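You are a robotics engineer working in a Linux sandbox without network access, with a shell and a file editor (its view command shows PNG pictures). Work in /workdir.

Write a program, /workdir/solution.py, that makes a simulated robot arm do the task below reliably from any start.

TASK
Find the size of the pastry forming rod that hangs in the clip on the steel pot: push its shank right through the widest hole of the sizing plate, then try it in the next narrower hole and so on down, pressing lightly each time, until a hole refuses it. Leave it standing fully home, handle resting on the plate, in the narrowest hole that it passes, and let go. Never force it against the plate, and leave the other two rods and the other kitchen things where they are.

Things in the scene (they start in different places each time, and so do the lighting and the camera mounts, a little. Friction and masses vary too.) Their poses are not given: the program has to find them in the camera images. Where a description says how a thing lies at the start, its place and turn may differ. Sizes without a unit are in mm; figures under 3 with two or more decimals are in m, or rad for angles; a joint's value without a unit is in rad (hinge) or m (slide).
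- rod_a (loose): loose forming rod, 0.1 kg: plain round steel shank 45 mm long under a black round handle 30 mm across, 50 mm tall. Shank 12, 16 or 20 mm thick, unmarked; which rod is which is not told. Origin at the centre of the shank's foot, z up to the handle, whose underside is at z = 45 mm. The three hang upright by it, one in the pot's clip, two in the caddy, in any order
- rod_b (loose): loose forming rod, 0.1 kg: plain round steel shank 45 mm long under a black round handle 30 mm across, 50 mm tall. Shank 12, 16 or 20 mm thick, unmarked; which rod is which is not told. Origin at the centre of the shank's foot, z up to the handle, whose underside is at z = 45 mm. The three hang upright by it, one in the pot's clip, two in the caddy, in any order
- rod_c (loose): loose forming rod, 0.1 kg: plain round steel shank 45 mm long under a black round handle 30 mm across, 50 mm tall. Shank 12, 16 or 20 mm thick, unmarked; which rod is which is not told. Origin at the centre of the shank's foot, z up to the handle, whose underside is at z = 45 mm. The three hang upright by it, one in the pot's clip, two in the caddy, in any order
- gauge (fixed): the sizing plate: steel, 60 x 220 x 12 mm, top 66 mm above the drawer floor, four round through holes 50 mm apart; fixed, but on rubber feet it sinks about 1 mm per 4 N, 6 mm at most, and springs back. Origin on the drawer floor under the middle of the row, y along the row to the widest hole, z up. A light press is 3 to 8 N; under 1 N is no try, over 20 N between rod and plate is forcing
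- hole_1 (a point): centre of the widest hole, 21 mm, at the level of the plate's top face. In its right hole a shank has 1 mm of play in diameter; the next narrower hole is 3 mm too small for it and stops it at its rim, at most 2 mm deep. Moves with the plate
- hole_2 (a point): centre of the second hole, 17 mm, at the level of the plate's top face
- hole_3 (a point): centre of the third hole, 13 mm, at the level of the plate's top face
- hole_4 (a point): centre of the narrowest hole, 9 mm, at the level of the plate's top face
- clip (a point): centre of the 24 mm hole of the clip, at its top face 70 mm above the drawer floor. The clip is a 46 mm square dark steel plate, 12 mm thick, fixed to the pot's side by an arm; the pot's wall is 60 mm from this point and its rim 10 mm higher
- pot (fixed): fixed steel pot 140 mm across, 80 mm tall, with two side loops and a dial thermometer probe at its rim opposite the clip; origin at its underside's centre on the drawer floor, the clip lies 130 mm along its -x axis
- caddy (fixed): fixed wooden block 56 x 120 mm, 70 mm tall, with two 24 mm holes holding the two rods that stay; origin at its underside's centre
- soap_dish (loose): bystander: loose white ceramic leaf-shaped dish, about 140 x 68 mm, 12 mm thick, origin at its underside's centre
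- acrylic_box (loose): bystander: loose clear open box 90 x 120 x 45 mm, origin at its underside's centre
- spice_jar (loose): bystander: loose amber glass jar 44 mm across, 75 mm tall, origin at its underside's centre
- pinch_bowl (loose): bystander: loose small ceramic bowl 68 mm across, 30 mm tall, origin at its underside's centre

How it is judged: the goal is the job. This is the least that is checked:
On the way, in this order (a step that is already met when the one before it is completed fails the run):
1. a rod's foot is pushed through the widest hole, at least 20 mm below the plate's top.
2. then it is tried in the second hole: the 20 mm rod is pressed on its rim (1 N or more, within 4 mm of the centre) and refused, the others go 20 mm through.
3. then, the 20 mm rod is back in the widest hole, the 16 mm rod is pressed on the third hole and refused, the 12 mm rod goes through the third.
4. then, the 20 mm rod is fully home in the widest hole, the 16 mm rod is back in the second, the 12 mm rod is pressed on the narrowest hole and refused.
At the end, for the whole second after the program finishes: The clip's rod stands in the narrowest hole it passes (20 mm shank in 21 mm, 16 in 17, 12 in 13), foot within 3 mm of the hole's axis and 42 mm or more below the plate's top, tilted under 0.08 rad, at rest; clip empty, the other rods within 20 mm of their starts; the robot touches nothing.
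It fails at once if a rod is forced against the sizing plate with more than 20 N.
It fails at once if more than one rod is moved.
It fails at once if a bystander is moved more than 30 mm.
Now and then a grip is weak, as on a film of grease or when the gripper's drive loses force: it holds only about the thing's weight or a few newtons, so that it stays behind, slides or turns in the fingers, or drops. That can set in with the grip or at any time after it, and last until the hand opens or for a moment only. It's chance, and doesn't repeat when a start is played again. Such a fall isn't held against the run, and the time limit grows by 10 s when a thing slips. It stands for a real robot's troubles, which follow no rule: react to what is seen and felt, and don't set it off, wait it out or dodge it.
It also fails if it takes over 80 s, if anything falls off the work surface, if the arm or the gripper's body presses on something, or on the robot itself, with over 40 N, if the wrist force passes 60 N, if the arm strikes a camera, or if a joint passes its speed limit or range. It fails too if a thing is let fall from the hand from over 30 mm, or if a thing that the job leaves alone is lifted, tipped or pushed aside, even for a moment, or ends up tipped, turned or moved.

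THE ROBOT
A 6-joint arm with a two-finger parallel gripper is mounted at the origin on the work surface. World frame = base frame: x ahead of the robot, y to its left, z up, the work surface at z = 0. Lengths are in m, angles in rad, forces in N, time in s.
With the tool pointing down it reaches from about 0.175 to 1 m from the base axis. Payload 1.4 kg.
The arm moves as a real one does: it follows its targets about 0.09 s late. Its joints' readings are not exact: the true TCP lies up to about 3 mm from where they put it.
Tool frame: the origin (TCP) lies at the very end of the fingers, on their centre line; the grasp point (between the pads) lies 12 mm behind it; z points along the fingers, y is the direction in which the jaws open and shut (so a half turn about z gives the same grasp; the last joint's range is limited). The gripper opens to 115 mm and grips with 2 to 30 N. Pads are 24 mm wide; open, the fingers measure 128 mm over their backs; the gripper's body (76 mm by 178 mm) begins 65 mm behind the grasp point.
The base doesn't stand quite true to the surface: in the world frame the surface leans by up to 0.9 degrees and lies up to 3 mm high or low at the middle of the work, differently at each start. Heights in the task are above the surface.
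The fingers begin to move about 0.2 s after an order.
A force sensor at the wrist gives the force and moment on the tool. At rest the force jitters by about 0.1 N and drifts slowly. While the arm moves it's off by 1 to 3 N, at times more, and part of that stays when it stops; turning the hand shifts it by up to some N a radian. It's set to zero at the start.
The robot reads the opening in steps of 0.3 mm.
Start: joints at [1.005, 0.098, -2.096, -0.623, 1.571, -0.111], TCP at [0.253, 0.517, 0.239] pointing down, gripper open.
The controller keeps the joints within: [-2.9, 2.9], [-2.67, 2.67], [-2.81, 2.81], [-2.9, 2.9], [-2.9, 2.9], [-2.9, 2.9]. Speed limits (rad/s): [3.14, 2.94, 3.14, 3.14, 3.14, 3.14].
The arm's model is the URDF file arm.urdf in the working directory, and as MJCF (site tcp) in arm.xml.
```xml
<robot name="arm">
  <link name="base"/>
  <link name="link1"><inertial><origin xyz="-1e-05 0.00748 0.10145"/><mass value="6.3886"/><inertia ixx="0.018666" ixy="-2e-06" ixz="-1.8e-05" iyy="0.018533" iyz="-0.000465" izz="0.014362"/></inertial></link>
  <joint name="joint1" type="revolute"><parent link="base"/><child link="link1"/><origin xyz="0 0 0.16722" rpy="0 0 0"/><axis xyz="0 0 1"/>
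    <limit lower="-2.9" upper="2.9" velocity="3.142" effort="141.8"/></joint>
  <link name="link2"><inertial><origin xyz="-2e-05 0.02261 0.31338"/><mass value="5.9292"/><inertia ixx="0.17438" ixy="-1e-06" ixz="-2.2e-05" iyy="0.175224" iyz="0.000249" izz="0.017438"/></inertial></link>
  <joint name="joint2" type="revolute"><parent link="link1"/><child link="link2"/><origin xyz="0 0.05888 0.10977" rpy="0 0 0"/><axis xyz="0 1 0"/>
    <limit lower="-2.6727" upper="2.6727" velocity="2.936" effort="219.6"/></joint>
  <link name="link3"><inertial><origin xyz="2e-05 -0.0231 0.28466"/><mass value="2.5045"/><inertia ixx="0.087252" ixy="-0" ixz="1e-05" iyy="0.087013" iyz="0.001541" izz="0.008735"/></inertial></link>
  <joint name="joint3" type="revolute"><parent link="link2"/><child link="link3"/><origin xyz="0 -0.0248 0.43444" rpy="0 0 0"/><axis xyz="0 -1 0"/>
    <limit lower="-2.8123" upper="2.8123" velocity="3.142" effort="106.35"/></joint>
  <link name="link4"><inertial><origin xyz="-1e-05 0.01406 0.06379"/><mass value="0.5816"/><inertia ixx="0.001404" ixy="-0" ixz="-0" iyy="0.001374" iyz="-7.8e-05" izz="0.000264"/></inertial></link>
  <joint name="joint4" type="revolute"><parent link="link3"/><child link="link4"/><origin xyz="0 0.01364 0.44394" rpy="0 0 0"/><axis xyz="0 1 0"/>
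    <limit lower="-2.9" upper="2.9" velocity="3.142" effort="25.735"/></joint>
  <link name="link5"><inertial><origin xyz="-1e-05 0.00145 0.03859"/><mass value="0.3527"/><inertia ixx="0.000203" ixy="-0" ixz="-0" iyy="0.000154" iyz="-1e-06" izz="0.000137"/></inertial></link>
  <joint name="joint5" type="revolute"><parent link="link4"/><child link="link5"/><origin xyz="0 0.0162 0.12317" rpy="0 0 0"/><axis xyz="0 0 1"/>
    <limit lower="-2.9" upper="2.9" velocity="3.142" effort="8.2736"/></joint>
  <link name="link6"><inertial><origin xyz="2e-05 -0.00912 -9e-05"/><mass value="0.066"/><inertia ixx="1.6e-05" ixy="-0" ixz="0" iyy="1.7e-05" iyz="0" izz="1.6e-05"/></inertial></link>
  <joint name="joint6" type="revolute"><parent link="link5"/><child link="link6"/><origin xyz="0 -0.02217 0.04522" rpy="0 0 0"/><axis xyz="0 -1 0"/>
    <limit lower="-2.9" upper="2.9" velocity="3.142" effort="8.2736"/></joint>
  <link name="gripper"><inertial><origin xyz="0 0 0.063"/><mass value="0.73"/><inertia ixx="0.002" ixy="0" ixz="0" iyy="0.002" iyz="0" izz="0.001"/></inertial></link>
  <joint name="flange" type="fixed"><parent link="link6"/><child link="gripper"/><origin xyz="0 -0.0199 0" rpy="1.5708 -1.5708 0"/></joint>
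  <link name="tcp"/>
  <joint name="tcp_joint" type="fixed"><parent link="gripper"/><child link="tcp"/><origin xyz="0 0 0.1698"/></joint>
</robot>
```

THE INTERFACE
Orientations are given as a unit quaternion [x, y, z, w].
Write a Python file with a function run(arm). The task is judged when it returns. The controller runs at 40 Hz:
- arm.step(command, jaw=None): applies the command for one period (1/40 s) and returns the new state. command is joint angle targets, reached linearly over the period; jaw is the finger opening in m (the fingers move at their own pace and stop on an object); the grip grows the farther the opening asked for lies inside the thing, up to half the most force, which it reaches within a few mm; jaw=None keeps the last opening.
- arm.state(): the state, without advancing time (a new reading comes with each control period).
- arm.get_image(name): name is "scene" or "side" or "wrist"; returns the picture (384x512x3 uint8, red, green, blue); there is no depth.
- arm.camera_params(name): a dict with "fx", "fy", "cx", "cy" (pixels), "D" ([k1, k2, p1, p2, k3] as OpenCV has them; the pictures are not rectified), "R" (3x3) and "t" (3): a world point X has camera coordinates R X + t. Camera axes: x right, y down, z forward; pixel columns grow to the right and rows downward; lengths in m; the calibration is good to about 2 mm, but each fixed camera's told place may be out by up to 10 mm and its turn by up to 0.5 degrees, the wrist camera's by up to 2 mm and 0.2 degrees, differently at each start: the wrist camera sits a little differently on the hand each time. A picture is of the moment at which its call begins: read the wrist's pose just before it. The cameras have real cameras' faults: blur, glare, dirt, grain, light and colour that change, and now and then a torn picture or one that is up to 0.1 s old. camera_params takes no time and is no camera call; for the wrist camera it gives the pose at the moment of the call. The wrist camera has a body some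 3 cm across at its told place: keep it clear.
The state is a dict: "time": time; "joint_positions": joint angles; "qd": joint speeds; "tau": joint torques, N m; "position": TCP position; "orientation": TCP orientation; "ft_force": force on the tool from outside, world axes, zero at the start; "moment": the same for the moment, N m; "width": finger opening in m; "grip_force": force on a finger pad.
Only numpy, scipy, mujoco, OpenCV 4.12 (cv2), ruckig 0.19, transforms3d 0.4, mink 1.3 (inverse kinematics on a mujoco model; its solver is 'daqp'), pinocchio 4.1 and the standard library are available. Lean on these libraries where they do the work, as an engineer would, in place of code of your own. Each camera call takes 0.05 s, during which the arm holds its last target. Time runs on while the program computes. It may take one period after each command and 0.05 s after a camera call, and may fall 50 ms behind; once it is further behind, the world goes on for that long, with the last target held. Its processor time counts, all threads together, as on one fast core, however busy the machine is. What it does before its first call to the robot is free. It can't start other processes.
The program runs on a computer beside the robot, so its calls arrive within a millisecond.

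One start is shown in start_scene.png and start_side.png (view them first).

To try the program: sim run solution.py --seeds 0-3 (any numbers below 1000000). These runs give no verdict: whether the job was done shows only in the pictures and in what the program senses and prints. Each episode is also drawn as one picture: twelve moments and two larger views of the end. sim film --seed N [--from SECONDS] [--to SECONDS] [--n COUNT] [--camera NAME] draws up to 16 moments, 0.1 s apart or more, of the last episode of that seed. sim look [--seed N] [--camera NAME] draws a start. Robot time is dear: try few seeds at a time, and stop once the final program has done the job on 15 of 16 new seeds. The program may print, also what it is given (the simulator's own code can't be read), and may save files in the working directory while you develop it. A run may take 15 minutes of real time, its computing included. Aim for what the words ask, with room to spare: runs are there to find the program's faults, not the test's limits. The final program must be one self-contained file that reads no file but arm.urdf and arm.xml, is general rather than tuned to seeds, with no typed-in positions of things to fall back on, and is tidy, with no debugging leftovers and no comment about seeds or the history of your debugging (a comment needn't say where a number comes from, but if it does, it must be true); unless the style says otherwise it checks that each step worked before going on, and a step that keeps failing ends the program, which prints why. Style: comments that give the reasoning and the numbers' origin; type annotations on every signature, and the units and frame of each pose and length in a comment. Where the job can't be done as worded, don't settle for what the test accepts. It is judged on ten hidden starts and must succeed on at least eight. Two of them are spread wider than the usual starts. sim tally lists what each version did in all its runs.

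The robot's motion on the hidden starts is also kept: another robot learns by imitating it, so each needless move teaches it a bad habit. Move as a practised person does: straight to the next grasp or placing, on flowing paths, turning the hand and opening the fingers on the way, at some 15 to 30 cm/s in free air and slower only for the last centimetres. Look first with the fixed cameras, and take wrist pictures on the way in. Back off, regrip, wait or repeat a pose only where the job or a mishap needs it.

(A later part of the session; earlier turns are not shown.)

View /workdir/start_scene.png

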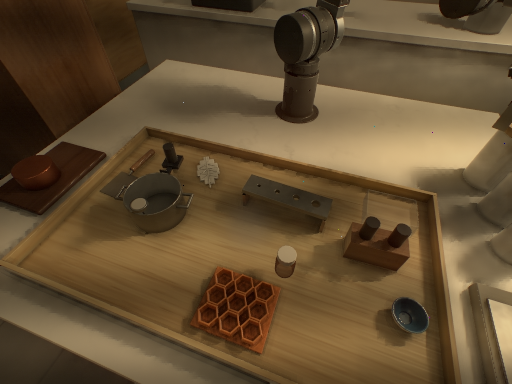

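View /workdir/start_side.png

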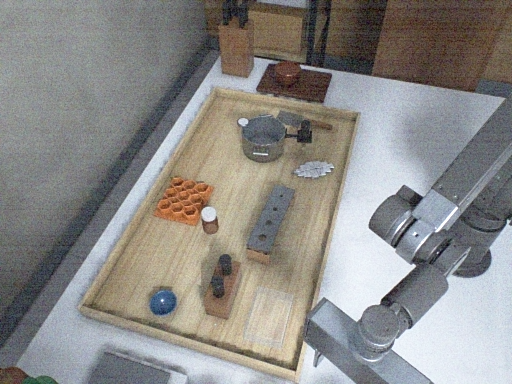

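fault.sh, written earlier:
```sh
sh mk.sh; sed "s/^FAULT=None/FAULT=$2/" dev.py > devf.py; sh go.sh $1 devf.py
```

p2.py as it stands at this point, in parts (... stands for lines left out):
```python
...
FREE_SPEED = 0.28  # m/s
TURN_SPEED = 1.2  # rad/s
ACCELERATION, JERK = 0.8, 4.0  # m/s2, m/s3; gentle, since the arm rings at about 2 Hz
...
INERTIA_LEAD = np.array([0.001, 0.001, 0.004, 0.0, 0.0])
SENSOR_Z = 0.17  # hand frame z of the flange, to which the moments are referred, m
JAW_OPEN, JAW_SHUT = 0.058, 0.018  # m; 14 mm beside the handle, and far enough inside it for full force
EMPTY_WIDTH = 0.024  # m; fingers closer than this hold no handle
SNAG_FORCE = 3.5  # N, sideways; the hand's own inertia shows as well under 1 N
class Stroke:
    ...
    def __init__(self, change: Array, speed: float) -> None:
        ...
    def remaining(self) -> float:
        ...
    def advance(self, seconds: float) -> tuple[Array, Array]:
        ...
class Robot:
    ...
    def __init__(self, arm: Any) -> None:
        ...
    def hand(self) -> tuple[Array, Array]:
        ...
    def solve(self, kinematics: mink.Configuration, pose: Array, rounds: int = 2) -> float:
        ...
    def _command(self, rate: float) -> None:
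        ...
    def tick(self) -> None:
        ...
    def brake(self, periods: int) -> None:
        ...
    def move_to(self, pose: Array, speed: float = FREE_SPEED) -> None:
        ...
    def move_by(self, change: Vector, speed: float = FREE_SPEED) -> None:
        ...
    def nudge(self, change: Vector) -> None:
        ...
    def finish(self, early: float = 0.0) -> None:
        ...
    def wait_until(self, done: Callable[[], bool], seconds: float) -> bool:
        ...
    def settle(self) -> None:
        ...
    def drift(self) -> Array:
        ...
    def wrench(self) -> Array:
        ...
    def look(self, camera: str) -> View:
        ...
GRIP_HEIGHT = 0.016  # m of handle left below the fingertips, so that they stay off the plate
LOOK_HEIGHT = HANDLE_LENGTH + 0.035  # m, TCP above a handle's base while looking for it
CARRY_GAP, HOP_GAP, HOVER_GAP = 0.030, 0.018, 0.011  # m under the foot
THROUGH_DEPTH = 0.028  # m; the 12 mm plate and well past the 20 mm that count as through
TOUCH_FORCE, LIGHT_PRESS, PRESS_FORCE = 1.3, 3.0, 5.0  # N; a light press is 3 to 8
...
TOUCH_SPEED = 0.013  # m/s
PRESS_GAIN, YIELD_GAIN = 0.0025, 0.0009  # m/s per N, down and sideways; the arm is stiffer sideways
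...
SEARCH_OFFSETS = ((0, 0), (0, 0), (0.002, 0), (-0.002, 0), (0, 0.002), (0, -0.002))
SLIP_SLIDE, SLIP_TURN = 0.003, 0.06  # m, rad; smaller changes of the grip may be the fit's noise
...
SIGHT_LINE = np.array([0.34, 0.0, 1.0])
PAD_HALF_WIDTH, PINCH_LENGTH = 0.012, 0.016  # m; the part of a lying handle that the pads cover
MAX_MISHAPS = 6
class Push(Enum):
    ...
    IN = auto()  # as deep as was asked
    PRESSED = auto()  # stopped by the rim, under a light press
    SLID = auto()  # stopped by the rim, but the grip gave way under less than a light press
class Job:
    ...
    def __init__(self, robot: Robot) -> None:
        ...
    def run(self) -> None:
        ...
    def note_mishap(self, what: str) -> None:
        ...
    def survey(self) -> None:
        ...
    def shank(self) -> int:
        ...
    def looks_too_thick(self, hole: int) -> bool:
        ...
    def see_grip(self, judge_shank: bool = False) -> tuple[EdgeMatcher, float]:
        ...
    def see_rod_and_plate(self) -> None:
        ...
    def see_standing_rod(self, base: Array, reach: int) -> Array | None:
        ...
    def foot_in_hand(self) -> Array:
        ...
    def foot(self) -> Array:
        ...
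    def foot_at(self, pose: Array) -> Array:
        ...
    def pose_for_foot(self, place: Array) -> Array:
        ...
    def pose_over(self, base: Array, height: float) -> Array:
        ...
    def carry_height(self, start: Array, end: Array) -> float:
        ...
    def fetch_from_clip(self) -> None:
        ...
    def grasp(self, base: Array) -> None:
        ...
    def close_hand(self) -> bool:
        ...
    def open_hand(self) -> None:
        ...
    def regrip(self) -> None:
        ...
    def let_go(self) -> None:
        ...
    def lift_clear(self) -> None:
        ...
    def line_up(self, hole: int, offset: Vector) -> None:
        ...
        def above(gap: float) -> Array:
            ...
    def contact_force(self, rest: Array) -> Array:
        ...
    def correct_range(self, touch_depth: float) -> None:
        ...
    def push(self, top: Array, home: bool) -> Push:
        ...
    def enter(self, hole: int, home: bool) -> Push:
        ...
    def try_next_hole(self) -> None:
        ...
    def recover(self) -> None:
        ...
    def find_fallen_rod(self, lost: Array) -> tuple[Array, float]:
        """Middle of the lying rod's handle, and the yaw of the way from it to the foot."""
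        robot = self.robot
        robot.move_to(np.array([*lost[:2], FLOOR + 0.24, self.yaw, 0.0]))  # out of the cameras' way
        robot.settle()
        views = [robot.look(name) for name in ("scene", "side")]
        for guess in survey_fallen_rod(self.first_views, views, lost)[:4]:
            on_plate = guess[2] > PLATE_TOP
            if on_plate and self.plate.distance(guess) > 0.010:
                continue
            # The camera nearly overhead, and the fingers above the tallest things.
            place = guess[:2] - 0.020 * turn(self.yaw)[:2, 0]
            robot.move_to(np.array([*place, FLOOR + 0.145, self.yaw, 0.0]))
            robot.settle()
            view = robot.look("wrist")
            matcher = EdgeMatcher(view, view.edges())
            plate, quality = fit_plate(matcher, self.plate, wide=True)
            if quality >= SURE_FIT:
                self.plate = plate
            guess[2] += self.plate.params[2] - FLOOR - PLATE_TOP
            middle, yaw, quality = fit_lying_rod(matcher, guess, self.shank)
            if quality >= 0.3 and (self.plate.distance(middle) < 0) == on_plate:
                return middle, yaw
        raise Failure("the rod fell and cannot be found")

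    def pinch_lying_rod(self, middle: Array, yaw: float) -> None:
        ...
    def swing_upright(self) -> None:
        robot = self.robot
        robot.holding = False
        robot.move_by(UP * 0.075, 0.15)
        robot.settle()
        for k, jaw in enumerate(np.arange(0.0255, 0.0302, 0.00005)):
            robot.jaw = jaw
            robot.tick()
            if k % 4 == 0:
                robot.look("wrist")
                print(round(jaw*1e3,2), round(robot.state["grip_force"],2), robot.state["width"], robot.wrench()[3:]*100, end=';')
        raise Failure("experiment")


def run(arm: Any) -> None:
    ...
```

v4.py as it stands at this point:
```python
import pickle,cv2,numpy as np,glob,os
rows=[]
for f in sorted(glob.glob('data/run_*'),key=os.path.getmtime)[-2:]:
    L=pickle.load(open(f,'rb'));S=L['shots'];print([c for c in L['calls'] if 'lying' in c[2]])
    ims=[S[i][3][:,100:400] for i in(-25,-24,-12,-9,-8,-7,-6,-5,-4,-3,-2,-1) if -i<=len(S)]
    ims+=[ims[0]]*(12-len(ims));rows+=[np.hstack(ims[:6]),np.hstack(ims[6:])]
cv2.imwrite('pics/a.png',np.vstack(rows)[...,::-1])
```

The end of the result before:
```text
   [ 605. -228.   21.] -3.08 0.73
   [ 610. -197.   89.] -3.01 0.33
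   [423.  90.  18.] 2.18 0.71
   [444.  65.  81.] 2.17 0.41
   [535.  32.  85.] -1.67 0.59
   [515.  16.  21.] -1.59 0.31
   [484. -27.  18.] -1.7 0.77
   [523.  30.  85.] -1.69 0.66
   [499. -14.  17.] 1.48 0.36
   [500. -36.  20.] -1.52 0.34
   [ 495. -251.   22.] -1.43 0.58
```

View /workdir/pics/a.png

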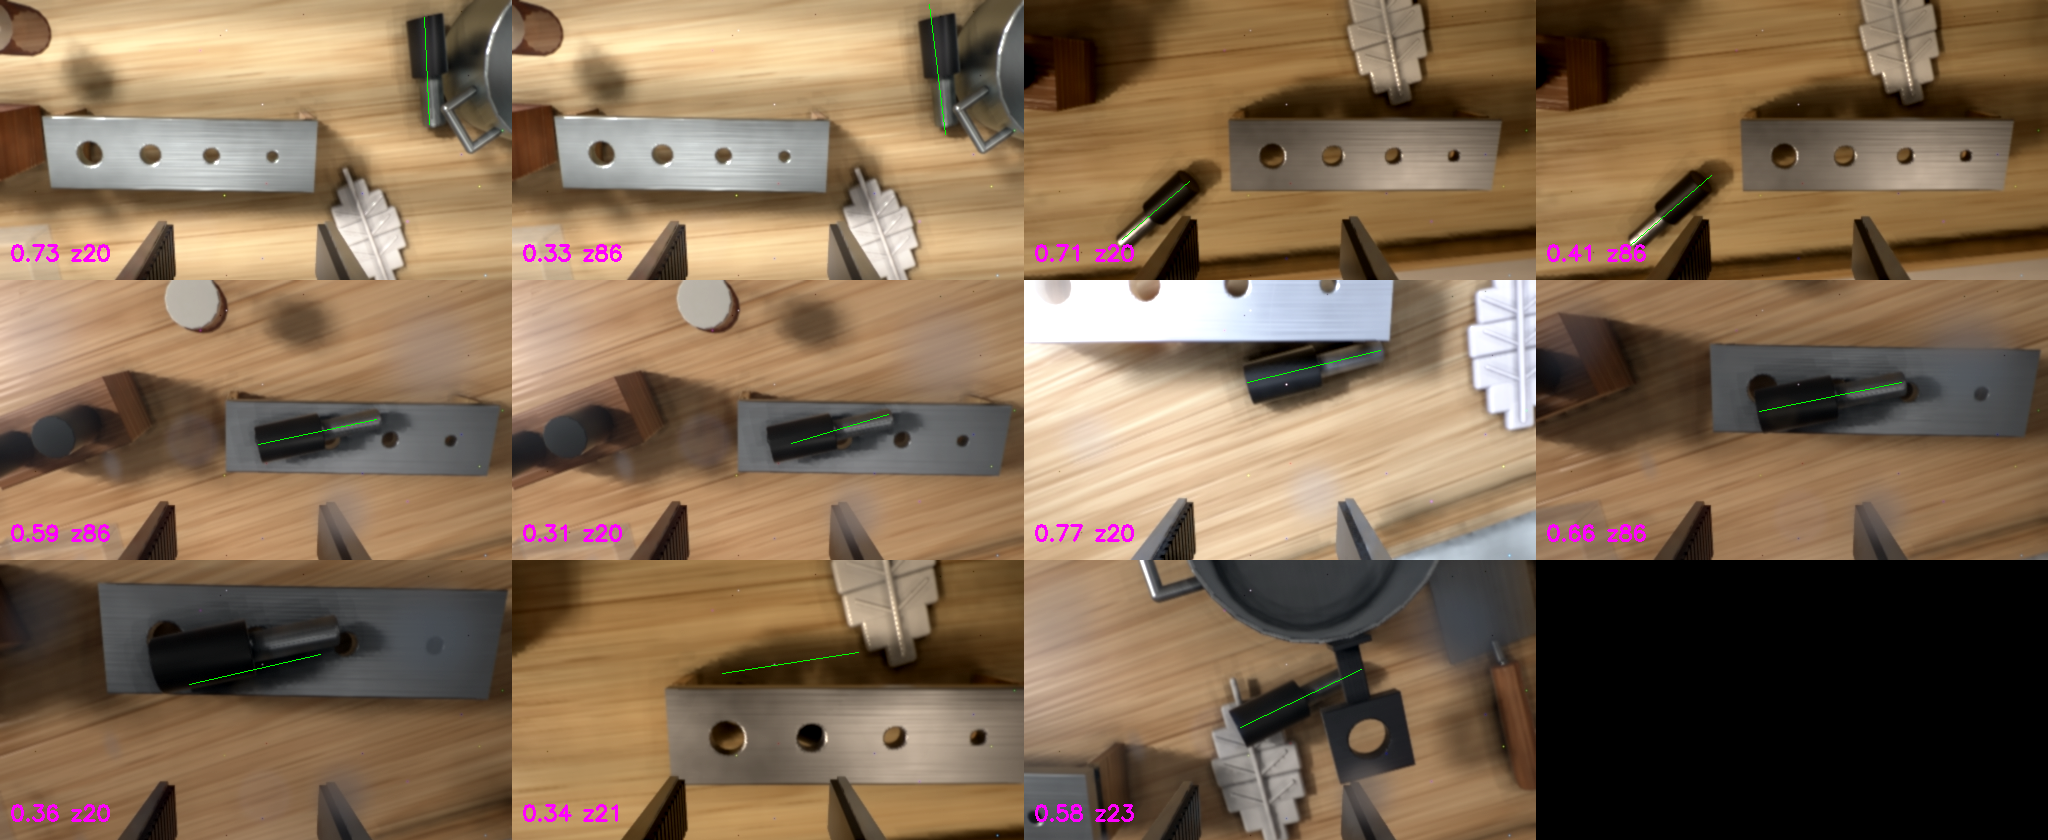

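```bash
cd /workdir; python3 - <<'E'
s=open('p2.py').read()
s=s.replace("if quality >= 0.3 and (self","if quality >= 0.5 and (self")
open('p2.py','w').write(s)
s=open('dbg.py').read()
s=s.replace('''    if FAULT:
''','''    if FAULT and FAULT[0]=='lay':
        LU=Job.line_up;once=[]
        def lu(self,*a):
            if not once:
                once.append(1);r=self.robot;r.move_to(np.array([FAULT[1],FAULT[2],r.goal[2],self.yaw,0]));r.finish()
                r.move_by((0,0,.075-r.goal[2]));r.finish();r.jaw=.04;a_=np.random.uniform(0,6.28);r.move_by((.04*np.cos(a_),.04*np.sin(a_),.02));r.finish();r.move_by((0,0,.08));r.finish()
                r.holding=False;raise RodLost
            return LU(self,*a)
        Job.line_up=lu
    elif FAULT:
''')
open('dbg.py','w').write(s)
E
sh fault.sh 17,18 "('lay',0.66,-0.08)"; python3 v4.py
```

View /workdir/pics/a.png

```text
seed 17: ran (24.42 s, 0.24 s of it while the program computed)
   {'wrist_N': 1.54, 'joint_speed': 0.38}
    10.3 s: the rod slipped out of the fingers
    25.5 15.0 0.029526 [-2.7 -0.7 -0.2];25.7 15.0 0.029526 [-2.9 -1.2 -0.4];25.9 15.0 0.029526 [-3.3 -1.1 -0.7];26.1 15.0 0.029526 [-3.5 -0.7 -0.5];26.3 15.0 0.029526 [-3.1 -1.3 -0.8];26.5 15.0 0.029526 [-3.  -1.4 -0.6];26.7 15.0 0.029526 [-3.1 -1.3 -0.7];26.9 15.0 0.029526 [-3.  -1.3 -0.4];27.1 15.0 0.029526 [-2.8 -1.4 -0.4];27.3 15.08 0.029526 [-2.2 -1.4 -0.5];27.5 15.0 0.029526 [-4.  -2.3 -0.4];27.7 15.0 0.029526 [-3.3 -1.4 -0.6];27.9 15.0 0.029526 [-3.2 -1.3 -0.4];28.1 15.0 0.029526 [-2.9 -0.8 -0.8];28.3 15.0 0.029526 [-2.7 -1.  -0.6];28.5 15.0 0.029526 [-3.  -1.  -0.4];28.7 15.0 0.029526 [-3.  -1.2 -0.7];28.9 15.0 0.029526 [-3.3 -1.  -0.4];29.1 15.0 0.029526 [-3.3 -0.9 -0.4];29.3 15.0 0.029526 [-3.  -1.  -0.4];29.5 14.97 0.029526 [-2.9 -1.1 -0.6];29.7 11.12 0.029526 [-3.1 -1.1 -0.6];29.9 6.96 0.029792000000000003 [-3.2 -0.8 -0.5];30.1 3.22 0.029792000000000003 [-2.4 -1.1 -0.3];Stopped: experiment.
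    data/run_8243849564.pkl {'rod_in_clip': (1, 0.61), 'standing_rod': (1, 0.86), 'grip': (1, 0.67), 'plate': (2, 0.0), 'lying_rod': (1, 0.7)}
seed 18: ran (15.51 s, 0.61 s of it while the program computed)
   {'wrist_N': 1.59, 'joint_speed': 0.23}
    10.6 s: the rod slipped out of the fingers
    Stopped: the rod fell and cannot be found.
    data/run_8221358127.pkl {'rod_in_clip': (1, 0.61), 'standing_rod': (1, 0.64), 'grip': (1, 0.68), 'plate': (4, 0.0), 'lying_rod': (2, 0.0)}
2 run
[(12.4917, 7, 'fit_lying_rod [ 639.8 -114.    22.8] d=[  0.1 -10.5   0.5] yaw=1.58 q=0.25'), (14.1, 8, 'fit_lying_rod [ 676.7 -362.8   22.7] d=[-24.9 -19.    0.4] yaw=1.45 q=0.00')]
[(12.1667, 7, 'fit_lying_rod [ 734.3 -125.4   17.1] d=[-9.7 -5.3 -2.9] yaw=1.89 q=0.70')]
```

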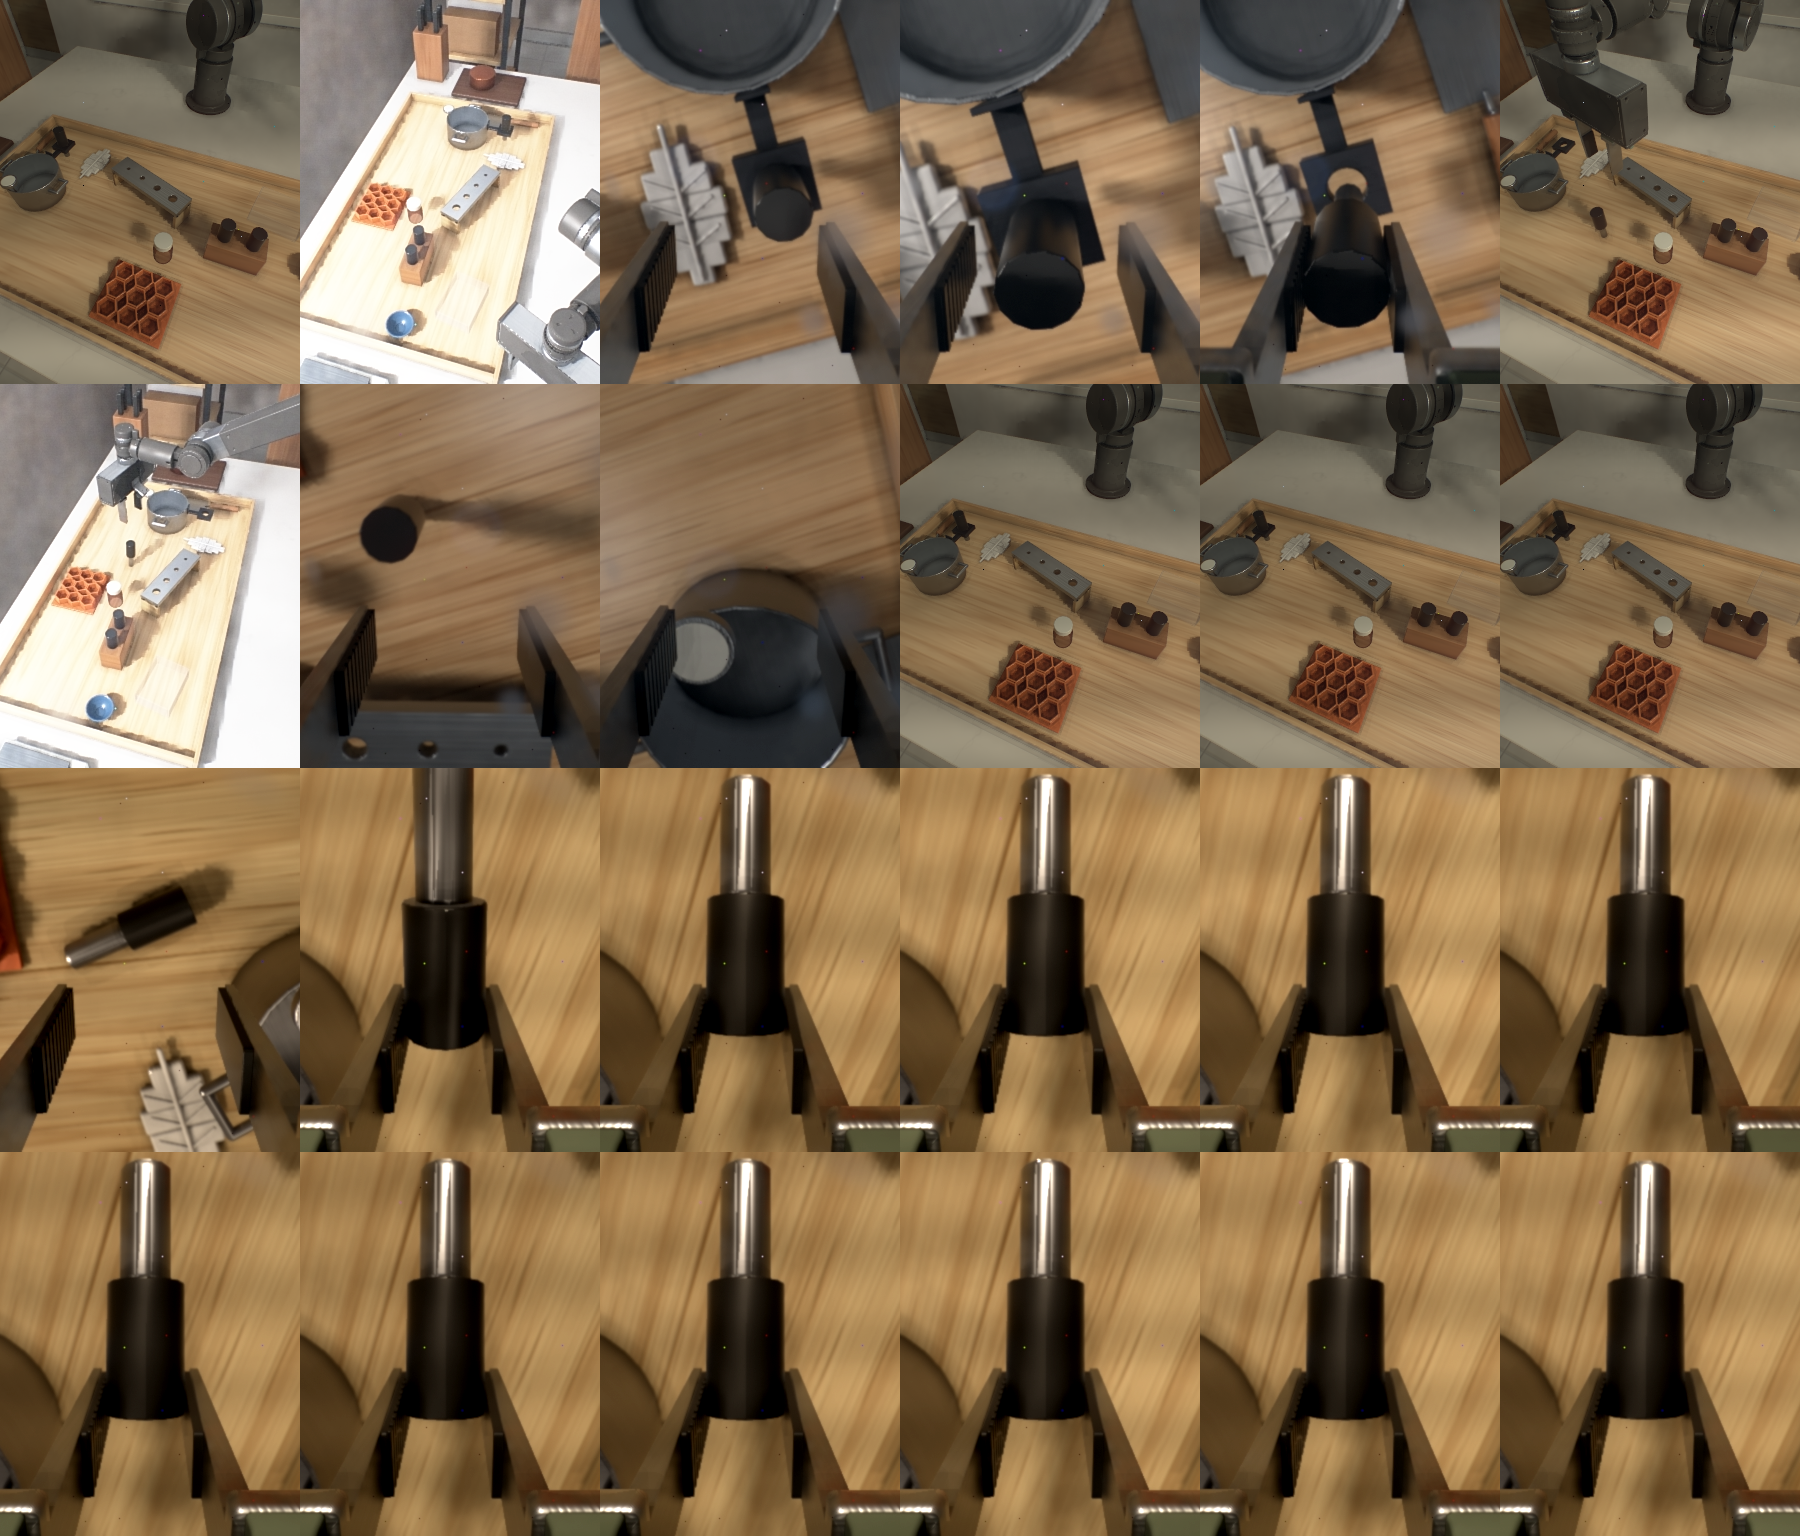

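```bash
cd /workdir; python3 - <<'E'
s=open('p2.py').read()
a=s.index("        for k, jaw in enumerate");b=s.index('        raise Failure("experiment")')
s=s[:a]+'''        robot.jaw = 0.0294
        robot.wait_until(lambda: False, 0.6)
        for want in (6,4,3,3,2.5,2,2,1.6,1.3,1,0.8,0.6):
            robot.jaw += 0.8*(robot.state["grip_force"]-want)/20000
            robot.wait_until(lambda: False, 0.45)
            robot.look("wrist")
            print(round(robot.jaw*1e3,2), round(robot.state["grip_force"],2), robot.state["width"], robot.wrench()[3:]*100, end=';')
'''+s[b:]
open('p2.py','w').write(s)
E
sed -i 's/r.goal\[2\]));r.finish();r.jaw=.04;a_/r.goal[2]+.0));r.finish();r.move_to(r.goal+[0,0,0,0,.25]);r.finish();r.jaw=.04;a_/' dbg.py; sed -i 's/(-25,-24,-12,-9,-8,-7,-6,-5,-4,-3,-2,-1)/range(-12,0)/' v4.py
sh fault.sh 17,18 "('lay',0.66,-0.08)"; python3 v4.py
```

View /workdir/pics/a.png

```text
seed 17: ran (29.6 s, 0.28 s of it while the program computed)
   {'wrist_N': 1.54, 'joint_speed': 0.38}
    11.0 s: the rod slipped out of the fingers
    29.72 14.03 0.032984 [-0.5 -3.8 -0.1];30.12 14.03 0.032984 [-0.4 -3.6 -0.1];30.56 14.03 0.032984 [-0.7 -3.7 -0.1];31.01 14.03 0.032984 [-0.7 -3.6  0.1];31.47 14.03 0.032984 [-1.  -3.5 -0. ];31.95 14.03 0.032984 [-0.5 -3.2  0.2];32.43 14.03 0.032984 [-0.5 -3.4 -0.3];32.93 9.53 0.03325 [-0.6 -3.6  0.3];33.26 0.0 0.03325 [ 1.2 -0.2 -0.2];33.22 0.0 0.03325 [ 1.2 -0.1 -0.1];33.18 0.0 0.03325 [ 1.   0.2 -0.8];33.16 0.0 0.03325 [ 0.9 -0.1 -0.1];Stopped: experiment.
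    data/run_8322859048.pkl {'rod_in_clip': (1, 0.62), 'standing_rod': (1, 0.86), 'grip': (1, 0.68), 'plate': (2, 0.0), 'lying_rod': (1, 0.8)}
seed 18: ran (29.22 s, 0.52 s of it while the program computed)
   {'wrist_N': 2.35, 'joint_speed': 0.38}
    11.4 s: the rod slipped out of the fingers
    29.73 14.28 0.031920000000000004 [-2.1 -1.7  1.3];30.14 14.28 0.031920000000000004 [-1.8 -1.8  1. ];30.59 14.28 0.031920000000000004 [-2.  -1.8  1.1];31.05 14.28 0.031920000000000004 [-1.8 -1.7  0.8];31.52 14.28 0.031920000000000004 [-2.  -1.4  1.3];32.01 0.0 0.031920000000000004 [-0.2  2.4  1.1];31.93 0.0 0.031920000000000004 [-0.4  1.2  1.4];31.86 0.0 0.031920000000000004 [-0.3  1.4  1.3];31.81 0.0 0.031920000000000004 [-0.1  1.4  1.3];31.77 0.0 0.031654 [-0.4  1.3  1.1];31.74 0.0 0.031654 [-0.1  1.5  1.2];31.72 0.0 0.031654 [-0.3  1.4  1.2];Stopped: experiment.
    data/run_8321821582.pkl {'rod_in_clip': (1, 0.62), 'standing_rod': (1, 0.63), 'grip': (1, 0.65), 'plate': (2, 0.0), 'lying_rod': (1, 0.62)}
2 run
  File "/workdir/v4.py", line 5
    ims=[S[i][3][:,100:400] for i inrange(-12,0) if -i<=len(S)]
                                  ^^^^^^^
SyntaxError: 'in' expected after for-loop variables
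```

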